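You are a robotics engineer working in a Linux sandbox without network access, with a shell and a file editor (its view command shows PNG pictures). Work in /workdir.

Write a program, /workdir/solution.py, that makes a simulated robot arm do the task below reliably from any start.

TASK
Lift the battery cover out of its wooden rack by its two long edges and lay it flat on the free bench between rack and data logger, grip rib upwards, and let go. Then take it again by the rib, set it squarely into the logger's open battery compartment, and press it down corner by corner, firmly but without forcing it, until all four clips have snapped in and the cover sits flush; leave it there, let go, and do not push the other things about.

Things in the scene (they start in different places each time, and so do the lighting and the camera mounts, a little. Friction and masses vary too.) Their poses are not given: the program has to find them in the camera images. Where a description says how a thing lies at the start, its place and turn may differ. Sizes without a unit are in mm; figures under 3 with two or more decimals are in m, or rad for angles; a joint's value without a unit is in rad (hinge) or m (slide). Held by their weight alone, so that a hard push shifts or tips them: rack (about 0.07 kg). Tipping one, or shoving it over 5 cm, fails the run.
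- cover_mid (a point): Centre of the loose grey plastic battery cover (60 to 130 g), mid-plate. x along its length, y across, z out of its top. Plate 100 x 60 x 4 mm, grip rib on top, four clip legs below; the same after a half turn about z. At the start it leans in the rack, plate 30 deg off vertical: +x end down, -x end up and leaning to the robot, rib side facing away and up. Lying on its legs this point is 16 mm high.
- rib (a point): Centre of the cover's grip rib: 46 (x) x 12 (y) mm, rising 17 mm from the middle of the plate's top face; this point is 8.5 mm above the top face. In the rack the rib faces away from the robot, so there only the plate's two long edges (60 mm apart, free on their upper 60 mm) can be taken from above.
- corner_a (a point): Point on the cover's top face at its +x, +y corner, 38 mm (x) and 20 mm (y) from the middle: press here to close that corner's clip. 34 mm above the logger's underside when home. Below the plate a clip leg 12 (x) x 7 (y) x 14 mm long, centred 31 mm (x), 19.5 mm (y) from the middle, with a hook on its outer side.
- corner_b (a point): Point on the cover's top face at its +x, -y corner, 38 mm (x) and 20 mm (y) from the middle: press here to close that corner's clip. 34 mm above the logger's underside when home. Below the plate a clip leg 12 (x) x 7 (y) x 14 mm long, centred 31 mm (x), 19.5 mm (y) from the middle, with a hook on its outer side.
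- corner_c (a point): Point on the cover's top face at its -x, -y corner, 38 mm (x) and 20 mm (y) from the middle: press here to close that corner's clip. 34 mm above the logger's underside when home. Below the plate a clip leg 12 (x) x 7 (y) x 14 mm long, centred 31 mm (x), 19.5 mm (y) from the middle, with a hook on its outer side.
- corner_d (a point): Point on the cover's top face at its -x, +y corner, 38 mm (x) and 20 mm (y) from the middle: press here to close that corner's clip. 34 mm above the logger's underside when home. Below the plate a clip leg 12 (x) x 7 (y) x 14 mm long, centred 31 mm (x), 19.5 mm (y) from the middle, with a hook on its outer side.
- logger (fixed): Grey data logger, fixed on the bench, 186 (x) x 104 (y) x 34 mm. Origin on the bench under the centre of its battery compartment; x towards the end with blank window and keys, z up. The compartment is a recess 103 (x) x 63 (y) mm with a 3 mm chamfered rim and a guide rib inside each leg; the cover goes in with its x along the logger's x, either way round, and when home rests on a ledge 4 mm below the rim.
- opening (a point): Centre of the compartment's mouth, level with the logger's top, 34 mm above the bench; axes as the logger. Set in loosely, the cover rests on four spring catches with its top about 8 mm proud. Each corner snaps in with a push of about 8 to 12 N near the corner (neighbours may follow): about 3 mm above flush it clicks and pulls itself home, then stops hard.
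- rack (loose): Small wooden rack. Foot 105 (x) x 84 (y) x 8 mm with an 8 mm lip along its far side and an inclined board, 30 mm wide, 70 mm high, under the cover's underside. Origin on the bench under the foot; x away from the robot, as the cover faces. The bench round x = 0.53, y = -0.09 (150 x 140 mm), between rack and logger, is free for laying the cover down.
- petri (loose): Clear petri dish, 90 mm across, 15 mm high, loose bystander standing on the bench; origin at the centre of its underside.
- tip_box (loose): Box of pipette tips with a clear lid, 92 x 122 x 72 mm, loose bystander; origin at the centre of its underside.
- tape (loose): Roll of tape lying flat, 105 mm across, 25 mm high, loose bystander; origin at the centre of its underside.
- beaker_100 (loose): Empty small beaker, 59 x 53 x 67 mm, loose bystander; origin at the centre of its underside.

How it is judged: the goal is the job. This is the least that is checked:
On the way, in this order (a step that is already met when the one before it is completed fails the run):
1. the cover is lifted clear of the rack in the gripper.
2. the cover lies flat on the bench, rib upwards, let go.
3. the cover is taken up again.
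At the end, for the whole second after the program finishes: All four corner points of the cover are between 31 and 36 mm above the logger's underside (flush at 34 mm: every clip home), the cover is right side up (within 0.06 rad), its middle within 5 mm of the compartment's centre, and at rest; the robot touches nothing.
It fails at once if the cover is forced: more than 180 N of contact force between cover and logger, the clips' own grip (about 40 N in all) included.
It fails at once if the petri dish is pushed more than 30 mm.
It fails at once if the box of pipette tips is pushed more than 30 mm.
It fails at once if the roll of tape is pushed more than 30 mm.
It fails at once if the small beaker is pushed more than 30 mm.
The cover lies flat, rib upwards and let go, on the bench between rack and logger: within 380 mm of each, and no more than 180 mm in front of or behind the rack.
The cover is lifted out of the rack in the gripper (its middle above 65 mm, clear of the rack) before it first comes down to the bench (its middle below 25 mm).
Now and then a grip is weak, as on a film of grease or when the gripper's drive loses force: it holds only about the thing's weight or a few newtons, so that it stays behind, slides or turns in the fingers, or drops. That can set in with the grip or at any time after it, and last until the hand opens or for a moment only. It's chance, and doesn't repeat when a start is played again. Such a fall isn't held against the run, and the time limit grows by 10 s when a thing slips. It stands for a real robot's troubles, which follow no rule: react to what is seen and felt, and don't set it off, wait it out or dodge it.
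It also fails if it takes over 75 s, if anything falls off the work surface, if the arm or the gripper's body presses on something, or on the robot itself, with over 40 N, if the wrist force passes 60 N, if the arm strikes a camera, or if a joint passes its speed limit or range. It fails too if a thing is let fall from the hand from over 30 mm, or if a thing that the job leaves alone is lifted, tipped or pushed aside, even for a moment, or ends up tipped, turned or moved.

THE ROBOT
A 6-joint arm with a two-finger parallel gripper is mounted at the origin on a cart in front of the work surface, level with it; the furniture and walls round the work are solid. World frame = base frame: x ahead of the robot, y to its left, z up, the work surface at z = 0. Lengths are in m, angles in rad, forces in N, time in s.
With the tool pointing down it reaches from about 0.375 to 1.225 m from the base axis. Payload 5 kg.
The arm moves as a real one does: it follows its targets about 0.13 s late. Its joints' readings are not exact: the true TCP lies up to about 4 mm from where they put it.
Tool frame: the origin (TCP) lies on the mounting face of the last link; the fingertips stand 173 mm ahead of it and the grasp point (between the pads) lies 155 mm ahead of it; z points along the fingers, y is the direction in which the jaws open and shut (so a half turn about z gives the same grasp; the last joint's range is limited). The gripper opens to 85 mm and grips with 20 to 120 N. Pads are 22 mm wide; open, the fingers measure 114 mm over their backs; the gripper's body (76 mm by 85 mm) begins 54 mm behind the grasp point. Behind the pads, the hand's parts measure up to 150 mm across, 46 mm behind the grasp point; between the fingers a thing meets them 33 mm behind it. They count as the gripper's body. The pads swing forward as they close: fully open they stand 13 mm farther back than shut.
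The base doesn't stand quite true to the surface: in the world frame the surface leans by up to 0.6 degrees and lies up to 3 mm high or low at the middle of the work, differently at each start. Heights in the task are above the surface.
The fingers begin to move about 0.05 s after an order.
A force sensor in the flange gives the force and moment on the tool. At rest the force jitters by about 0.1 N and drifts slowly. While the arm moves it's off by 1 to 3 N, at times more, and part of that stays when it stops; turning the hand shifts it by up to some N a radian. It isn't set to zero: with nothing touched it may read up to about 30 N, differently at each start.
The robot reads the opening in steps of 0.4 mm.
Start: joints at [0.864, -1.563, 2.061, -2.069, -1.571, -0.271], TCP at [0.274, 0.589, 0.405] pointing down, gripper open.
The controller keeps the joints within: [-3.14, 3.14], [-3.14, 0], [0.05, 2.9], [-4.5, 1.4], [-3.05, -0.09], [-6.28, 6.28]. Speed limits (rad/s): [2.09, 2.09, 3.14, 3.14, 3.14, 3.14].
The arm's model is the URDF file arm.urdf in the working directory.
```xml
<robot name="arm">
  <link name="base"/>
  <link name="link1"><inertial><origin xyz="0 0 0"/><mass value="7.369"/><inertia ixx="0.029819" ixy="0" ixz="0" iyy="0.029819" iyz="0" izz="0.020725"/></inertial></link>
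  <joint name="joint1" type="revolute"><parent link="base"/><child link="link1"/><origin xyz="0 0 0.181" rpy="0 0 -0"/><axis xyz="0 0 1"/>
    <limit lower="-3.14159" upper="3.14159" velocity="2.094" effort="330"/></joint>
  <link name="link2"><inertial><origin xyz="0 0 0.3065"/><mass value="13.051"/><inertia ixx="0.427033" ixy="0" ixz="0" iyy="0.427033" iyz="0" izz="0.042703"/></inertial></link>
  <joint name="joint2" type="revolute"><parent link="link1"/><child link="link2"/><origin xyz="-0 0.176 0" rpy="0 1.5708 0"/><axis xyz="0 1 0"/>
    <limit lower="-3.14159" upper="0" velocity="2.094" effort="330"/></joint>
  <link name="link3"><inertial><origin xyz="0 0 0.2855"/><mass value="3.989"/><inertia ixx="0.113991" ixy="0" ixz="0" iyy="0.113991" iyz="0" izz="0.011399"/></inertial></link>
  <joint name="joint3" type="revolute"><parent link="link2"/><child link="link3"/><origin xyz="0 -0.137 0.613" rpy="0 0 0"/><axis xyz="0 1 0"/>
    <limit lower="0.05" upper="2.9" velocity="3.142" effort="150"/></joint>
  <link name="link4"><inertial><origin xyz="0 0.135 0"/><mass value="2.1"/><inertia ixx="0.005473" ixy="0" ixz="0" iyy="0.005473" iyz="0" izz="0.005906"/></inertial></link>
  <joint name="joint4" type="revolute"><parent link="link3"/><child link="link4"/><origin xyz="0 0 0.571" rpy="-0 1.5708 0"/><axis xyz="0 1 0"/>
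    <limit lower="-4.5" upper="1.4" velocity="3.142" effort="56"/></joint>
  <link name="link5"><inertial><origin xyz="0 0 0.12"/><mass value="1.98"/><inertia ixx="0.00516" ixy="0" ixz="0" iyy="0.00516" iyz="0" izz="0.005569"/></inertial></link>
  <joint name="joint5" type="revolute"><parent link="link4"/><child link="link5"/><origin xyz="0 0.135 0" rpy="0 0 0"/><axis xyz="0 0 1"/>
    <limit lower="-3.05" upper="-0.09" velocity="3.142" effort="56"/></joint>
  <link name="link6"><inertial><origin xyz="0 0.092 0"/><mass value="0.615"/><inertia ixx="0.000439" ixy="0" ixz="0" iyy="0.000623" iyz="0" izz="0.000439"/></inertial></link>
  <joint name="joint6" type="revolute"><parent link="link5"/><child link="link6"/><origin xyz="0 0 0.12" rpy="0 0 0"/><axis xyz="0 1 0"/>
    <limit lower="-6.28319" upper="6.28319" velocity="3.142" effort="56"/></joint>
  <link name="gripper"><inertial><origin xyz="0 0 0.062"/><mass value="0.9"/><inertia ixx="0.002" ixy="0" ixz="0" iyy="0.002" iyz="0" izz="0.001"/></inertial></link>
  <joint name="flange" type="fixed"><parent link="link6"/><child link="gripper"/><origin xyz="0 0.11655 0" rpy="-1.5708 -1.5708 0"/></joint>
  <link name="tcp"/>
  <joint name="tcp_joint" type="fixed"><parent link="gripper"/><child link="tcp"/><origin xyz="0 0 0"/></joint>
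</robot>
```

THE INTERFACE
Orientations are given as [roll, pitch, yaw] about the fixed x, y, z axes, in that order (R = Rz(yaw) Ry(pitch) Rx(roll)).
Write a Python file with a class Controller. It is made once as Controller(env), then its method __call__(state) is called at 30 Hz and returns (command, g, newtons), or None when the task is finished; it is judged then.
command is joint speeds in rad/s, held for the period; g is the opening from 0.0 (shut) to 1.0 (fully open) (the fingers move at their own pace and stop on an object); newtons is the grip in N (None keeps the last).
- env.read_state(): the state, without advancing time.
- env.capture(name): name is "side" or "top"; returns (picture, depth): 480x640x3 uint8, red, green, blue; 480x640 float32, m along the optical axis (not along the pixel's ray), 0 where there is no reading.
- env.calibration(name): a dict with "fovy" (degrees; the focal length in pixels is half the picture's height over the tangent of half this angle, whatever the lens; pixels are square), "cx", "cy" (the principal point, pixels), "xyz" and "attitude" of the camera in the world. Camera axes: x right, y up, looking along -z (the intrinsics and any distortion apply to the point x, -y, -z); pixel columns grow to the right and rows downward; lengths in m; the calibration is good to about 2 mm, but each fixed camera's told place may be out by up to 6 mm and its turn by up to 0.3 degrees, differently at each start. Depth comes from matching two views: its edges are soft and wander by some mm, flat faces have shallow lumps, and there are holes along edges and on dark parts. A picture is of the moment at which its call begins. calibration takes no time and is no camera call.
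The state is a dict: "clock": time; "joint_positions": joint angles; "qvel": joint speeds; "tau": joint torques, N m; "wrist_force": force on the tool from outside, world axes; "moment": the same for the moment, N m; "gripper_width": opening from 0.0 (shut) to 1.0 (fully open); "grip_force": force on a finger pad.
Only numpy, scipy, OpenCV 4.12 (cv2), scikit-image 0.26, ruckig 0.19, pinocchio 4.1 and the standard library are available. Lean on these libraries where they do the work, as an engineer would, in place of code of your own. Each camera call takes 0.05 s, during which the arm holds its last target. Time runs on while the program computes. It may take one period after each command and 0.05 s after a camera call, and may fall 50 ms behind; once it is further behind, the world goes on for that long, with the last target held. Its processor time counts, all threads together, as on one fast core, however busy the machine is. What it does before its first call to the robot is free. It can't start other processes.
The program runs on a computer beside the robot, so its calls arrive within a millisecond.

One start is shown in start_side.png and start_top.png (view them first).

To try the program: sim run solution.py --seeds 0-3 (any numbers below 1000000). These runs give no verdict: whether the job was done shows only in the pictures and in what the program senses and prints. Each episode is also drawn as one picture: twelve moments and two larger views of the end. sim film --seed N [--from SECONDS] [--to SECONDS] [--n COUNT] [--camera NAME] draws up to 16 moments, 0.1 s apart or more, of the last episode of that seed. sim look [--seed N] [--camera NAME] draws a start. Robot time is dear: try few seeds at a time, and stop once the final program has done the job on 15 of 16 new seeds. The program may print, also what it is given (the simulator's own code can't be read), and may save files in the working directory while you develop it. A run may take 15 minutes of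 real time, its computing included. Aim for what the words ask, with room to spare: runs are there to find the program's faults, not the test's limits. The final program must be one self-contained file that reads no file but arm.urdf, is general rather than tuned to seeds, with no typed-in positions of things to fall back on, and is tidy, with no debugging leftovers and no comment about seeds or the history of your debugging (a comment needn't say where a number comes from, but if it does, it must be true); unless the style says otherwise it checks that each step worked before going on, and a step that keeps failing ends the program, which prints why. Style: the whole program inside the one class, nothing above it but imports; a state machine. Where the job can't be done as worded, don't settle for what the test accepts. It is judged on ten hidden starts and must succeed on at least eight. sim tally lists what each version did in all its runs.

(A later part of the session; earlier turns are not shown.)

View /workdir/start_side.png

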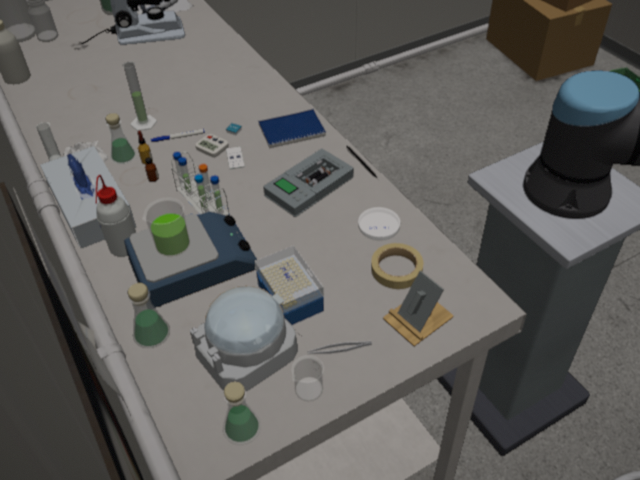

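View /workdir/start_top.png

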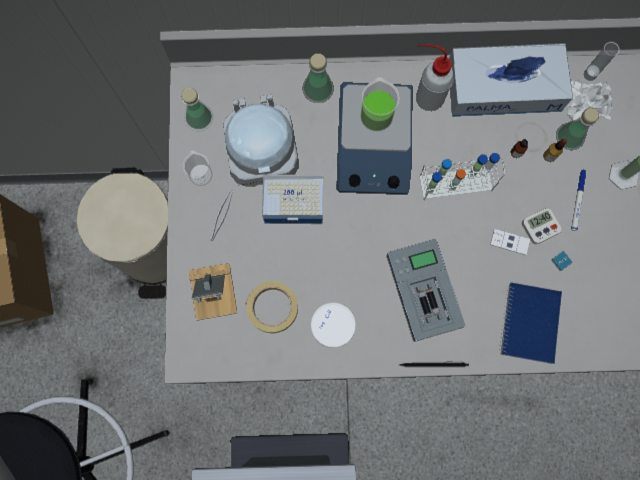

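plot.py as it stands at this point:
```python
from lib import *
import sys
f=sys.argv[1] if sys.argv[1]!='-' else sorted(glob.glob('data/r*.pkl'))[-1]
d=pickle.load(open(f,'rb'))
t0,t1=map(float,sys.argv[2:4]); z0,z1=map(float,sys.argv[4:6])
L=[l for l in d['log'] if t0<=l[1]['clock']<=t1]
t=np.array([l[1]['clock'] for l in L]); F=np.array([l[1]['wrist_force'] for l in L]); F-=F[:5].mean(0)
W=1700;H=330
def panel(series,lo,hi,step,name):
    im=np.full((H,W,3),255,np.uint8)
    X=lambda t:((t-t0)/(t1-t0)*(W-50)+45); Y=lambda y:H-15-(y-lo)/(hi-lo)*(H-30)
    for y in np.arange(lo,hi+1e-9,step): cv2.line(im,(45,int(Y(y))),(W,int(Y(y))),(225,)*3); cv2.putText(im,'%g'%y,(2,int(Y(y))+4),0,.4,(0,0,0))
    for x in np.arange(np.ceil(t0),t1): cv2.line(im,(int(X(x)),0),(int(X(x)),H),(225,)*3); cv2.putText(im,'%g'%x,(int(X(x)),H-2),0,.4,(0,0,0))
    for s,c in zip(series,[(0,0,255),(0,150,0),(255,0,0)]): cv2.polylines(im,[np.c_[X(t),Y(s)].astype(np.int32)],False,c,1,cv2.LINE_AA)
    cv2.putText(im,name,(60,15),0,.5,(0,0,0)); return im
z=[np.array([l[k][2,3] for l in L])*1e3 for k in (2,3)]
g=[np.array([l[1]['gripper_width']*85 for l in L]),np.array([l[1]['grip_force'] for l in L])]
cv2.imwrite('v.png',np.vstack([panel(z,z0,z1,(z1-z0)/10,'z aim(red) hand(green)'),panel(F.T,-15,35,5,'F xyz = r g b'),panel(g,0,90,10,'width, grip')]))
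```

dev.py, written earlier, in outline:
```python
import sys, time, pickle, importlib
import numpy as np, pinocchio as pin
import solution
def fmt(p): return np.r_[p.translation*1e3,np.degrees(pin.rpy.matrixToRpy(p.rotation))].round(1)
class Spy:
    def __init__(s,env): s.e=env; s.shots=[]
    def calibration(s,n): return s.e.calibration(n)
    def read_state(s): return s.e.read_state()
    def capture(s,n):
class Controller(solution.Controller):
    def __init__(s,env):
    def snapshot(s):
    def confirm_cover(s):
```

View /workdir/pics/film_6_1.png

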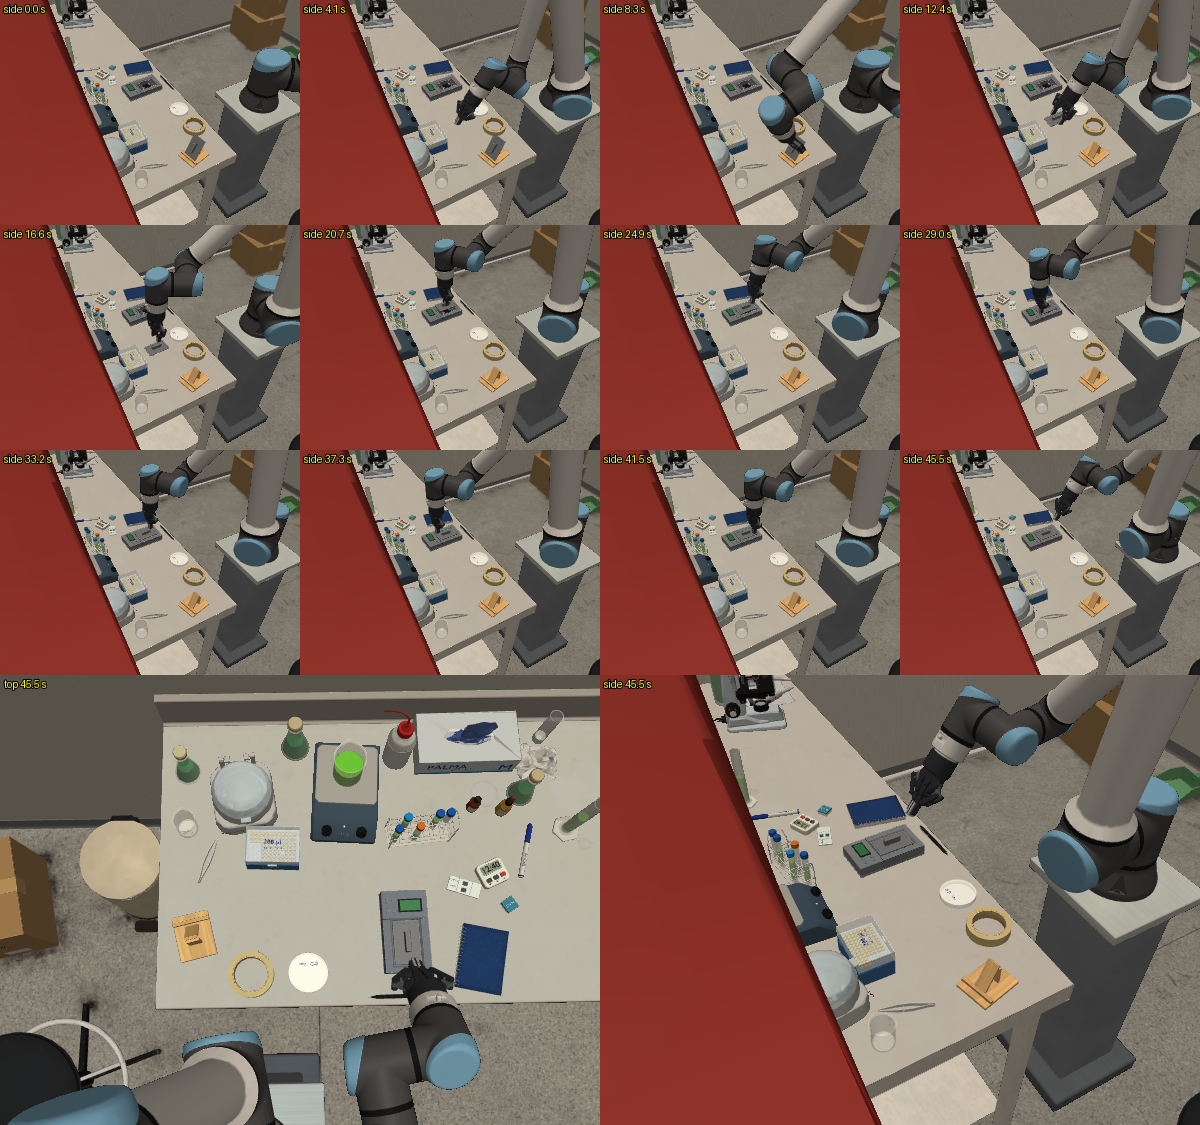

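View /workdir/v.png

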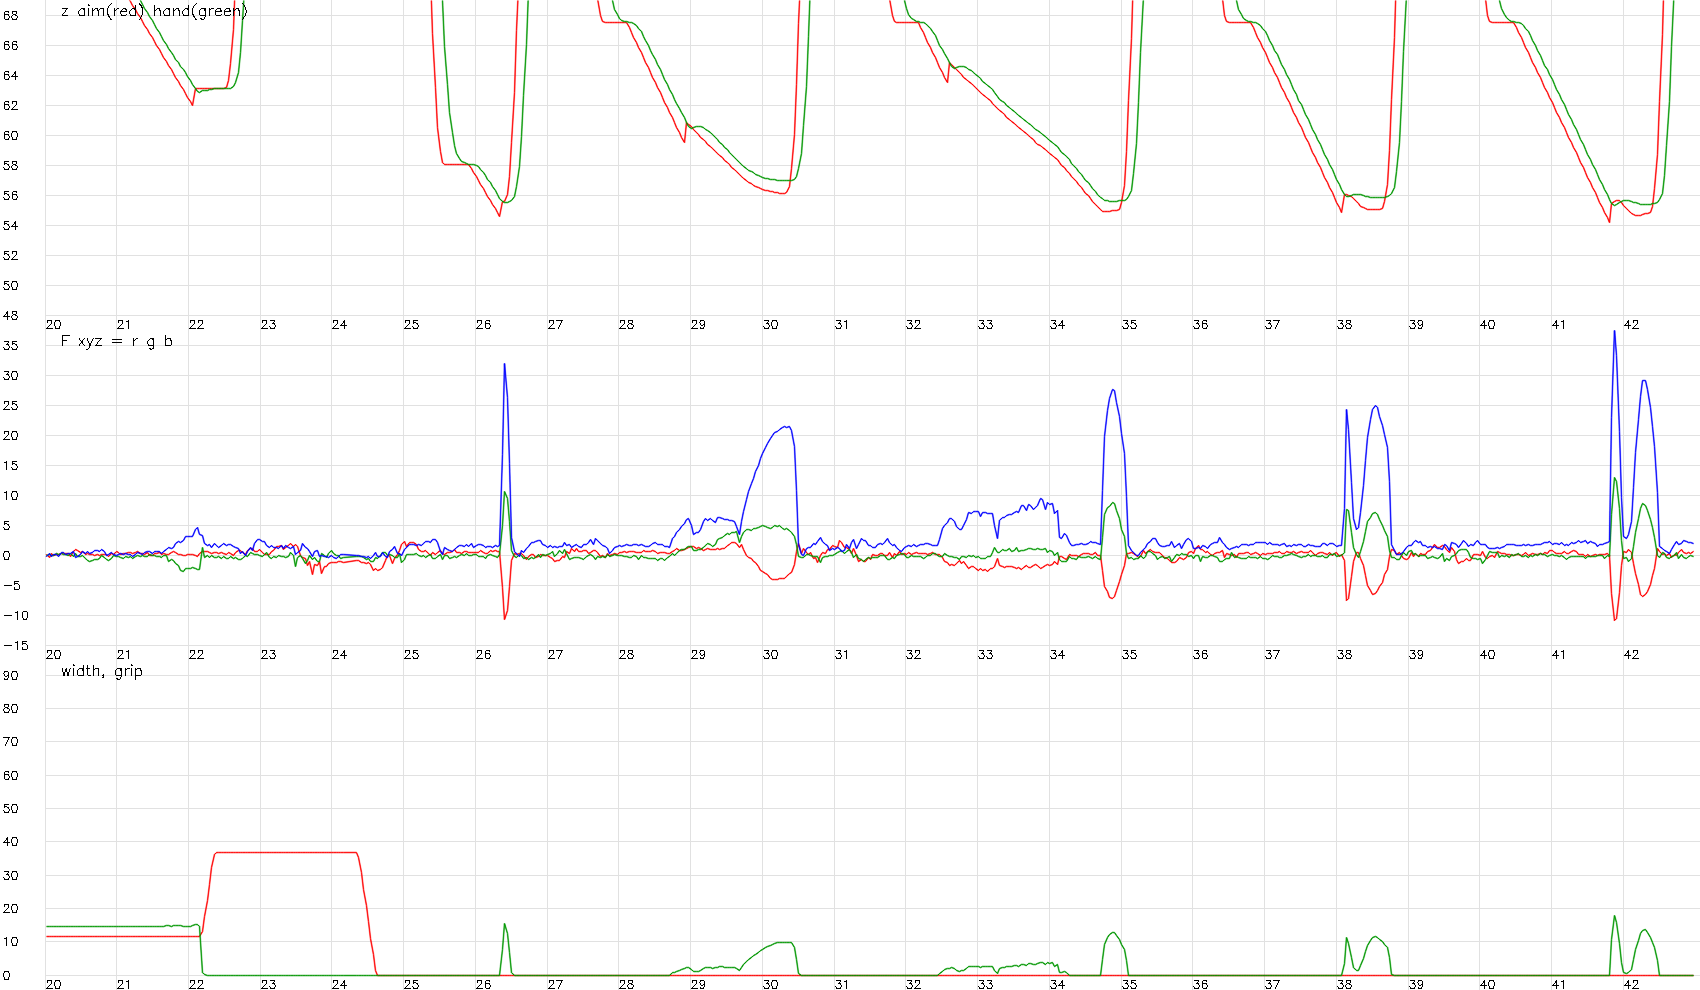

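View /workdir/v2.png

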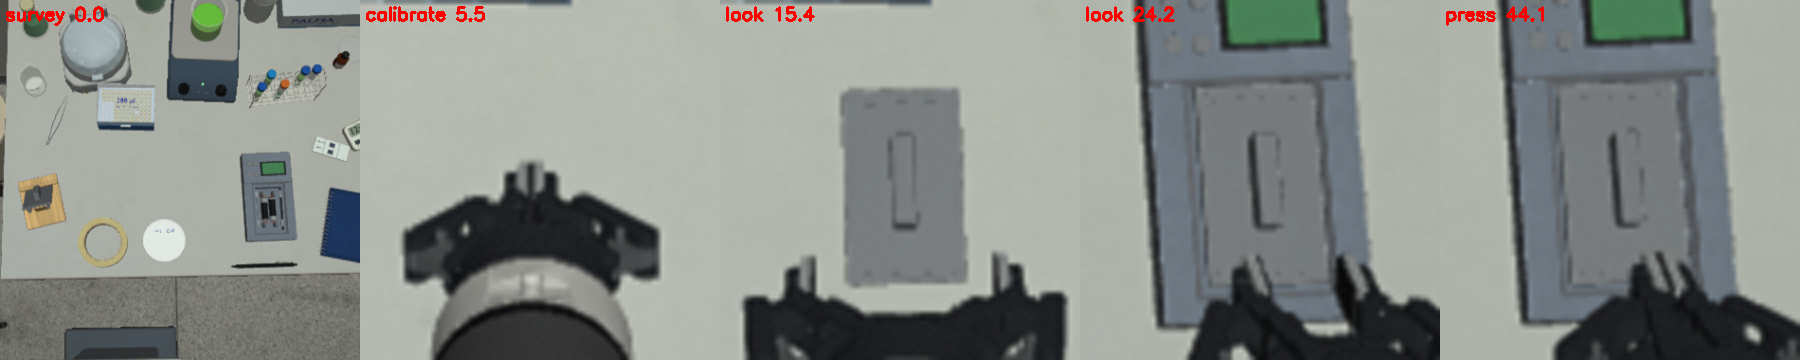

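```bash
cd /workdir; python3 plot.py - 3 23 0 100; cat > exp2.py <<'E'
import sys
sys.path.insert(0,'/workdir')
import numpy as np, dev
from dev import fmt
class Controller(dev.Controller):
    def calibrate(s):
        r=yield from super().calibrate()
        p=s.pose([*s.FREE_BENCH,.018])*s.down
        yield from s.move(s.raised(p,.009)); yield from s.feel(.02,.006)
        print('vertical touch',fmt(s.hand()))
        yield from s.move(s.raised(p,.09))
        return r
    def set_in(s):
        s.cover = s.raised(s.squared(s.logger), s.LOOSE)
        yield from s.move(s.raised(s.cover*s.grasp, 0.03), 0.3)
        s.give_way=lambda f: np.zeros(3)
        for dx,dy,yw in [(0,0,0),(0,2,0),(0,-2,0),(0,3.5,0),(0,-3.5,0),(0,5,0),(0,-5,0),(4,0,0),(-4,0,0),(7,0,0),(-7,0,0),(10,0,0),(-10,0,0),(0,0,4),(0,0,0)]:
            g=s.cover*s.pose([dx/1e3,dy/1e3,0],yaw=np.radians(yw))*s.grasp
            yield from s.move(s.raised(g,.016))
            hit=yield from s.feel(.022,.012)
            print(dx,dy,yw,hit,(s.hand().translation-g.translation)*1e3,s.sensed['wrist_force']-s.zero,s.sensed['grip_force'])
            yield from s.move(s.raised(g,.016))
            if s.sensed['clock']>70: break
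        return 'done'
E
sim run exp2.py --seeds 2
```

View /workdir/v.png

```text
seed 2: ran (58.73 s, 0.22 s of it while the program computed)
  peaks (forces smoothed over 0.04 s; joint_speed as a share of its limit): {'wrist_N': 29.98, 'joint_speed': 0.79}
  printed:
      0.4 -> calibrate
      5.5 s  arm against camera: [-1.5 -1.1 -3. ] mm
    vertical touch [530.1 -90.1  21.  180.   -0.    0. ]
      9.4 -> take
     13.2 -> lay_down
     16.8 s  set down 3.6 mm above the plan
     18.3 -> look
       confirm (array([528.7, -89.6,  16. ,   0. ,   0. ,  -9.2]), array([-1.3,  0.2,  0. ,  0. ,  0. , -1.1])) 15.100478782394859
     18.5 s  the cover lies flat on the bench
     18.5 -> take
     21.8 -> set_in
    0 0 0 True [ 0.05  0.32 -0.2 ] [1.55 7.01 4.75] 31.60998523235321
    0 2 0 True [ 0.22 -0.65 -0.49] [-1.25 -6.45  4.08] 31.53442919254303
    0 -2 0 True [0.12 0.03 3.98] [-0.31  5.87 11.04] 32.39750862121582
    0 3.5 0 True [ 0.11 -0.29  3.68] [-0.41 -3.15  4.27] 31.5419402718544
    0 -3.5 0 True [ 0.1  -0.05  5.2 ] [-1.79  4.4  13.69] 32.768864035606384
    0 5 0 True [ 0.11 -0.28  4.87] [-0.38 -2.57  5.75] 31.72014892101288
    0 -5 0 True [ 0.09 -0.01  5.58] [-1.72  5.16 12.76] 32.696653604507446
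    4 0 0 True [ 0.04  0.31 -0.2 ] [1.16 6.17 4.42] 31.566444039344788
    -4 0 0 True [0.02 0.24 0.21] [1.01 5.35 4.36] 31.443240344524384
    7 0 0 True [ 0.05  0.35 -0.6 ] [1.28 7.08 4.67] 31.588846743106842
    -7 0 0 True [ 0.06  0.37 -0.61] [0.88 7.57 5.65] 31.641898155212402
    10 0 0 True [ 0.18 -0.24  6.14] [-1.89  1.47 11.54] 32.52551257610321
    -10 0 0 True [ 0.02  0.25 -0.2 ] [1.18 5.68 4.14] 31.458163261413574
    0 0 4 True [0.08 0.01 3.94] [0.69 3.5  7.29] 31.908321976661682
    0 0 0 True [ 0.05  0.33 -0.2 ] [1.33 6.98 5.28] 31.585274934768677
     57.4 -> done
    /workdir/data/r1799214942288489998.pkl qmax3 2.8299502849663396
seed 2 drawn, picture: /workdir/pics/film_7_2.png
1 run
```

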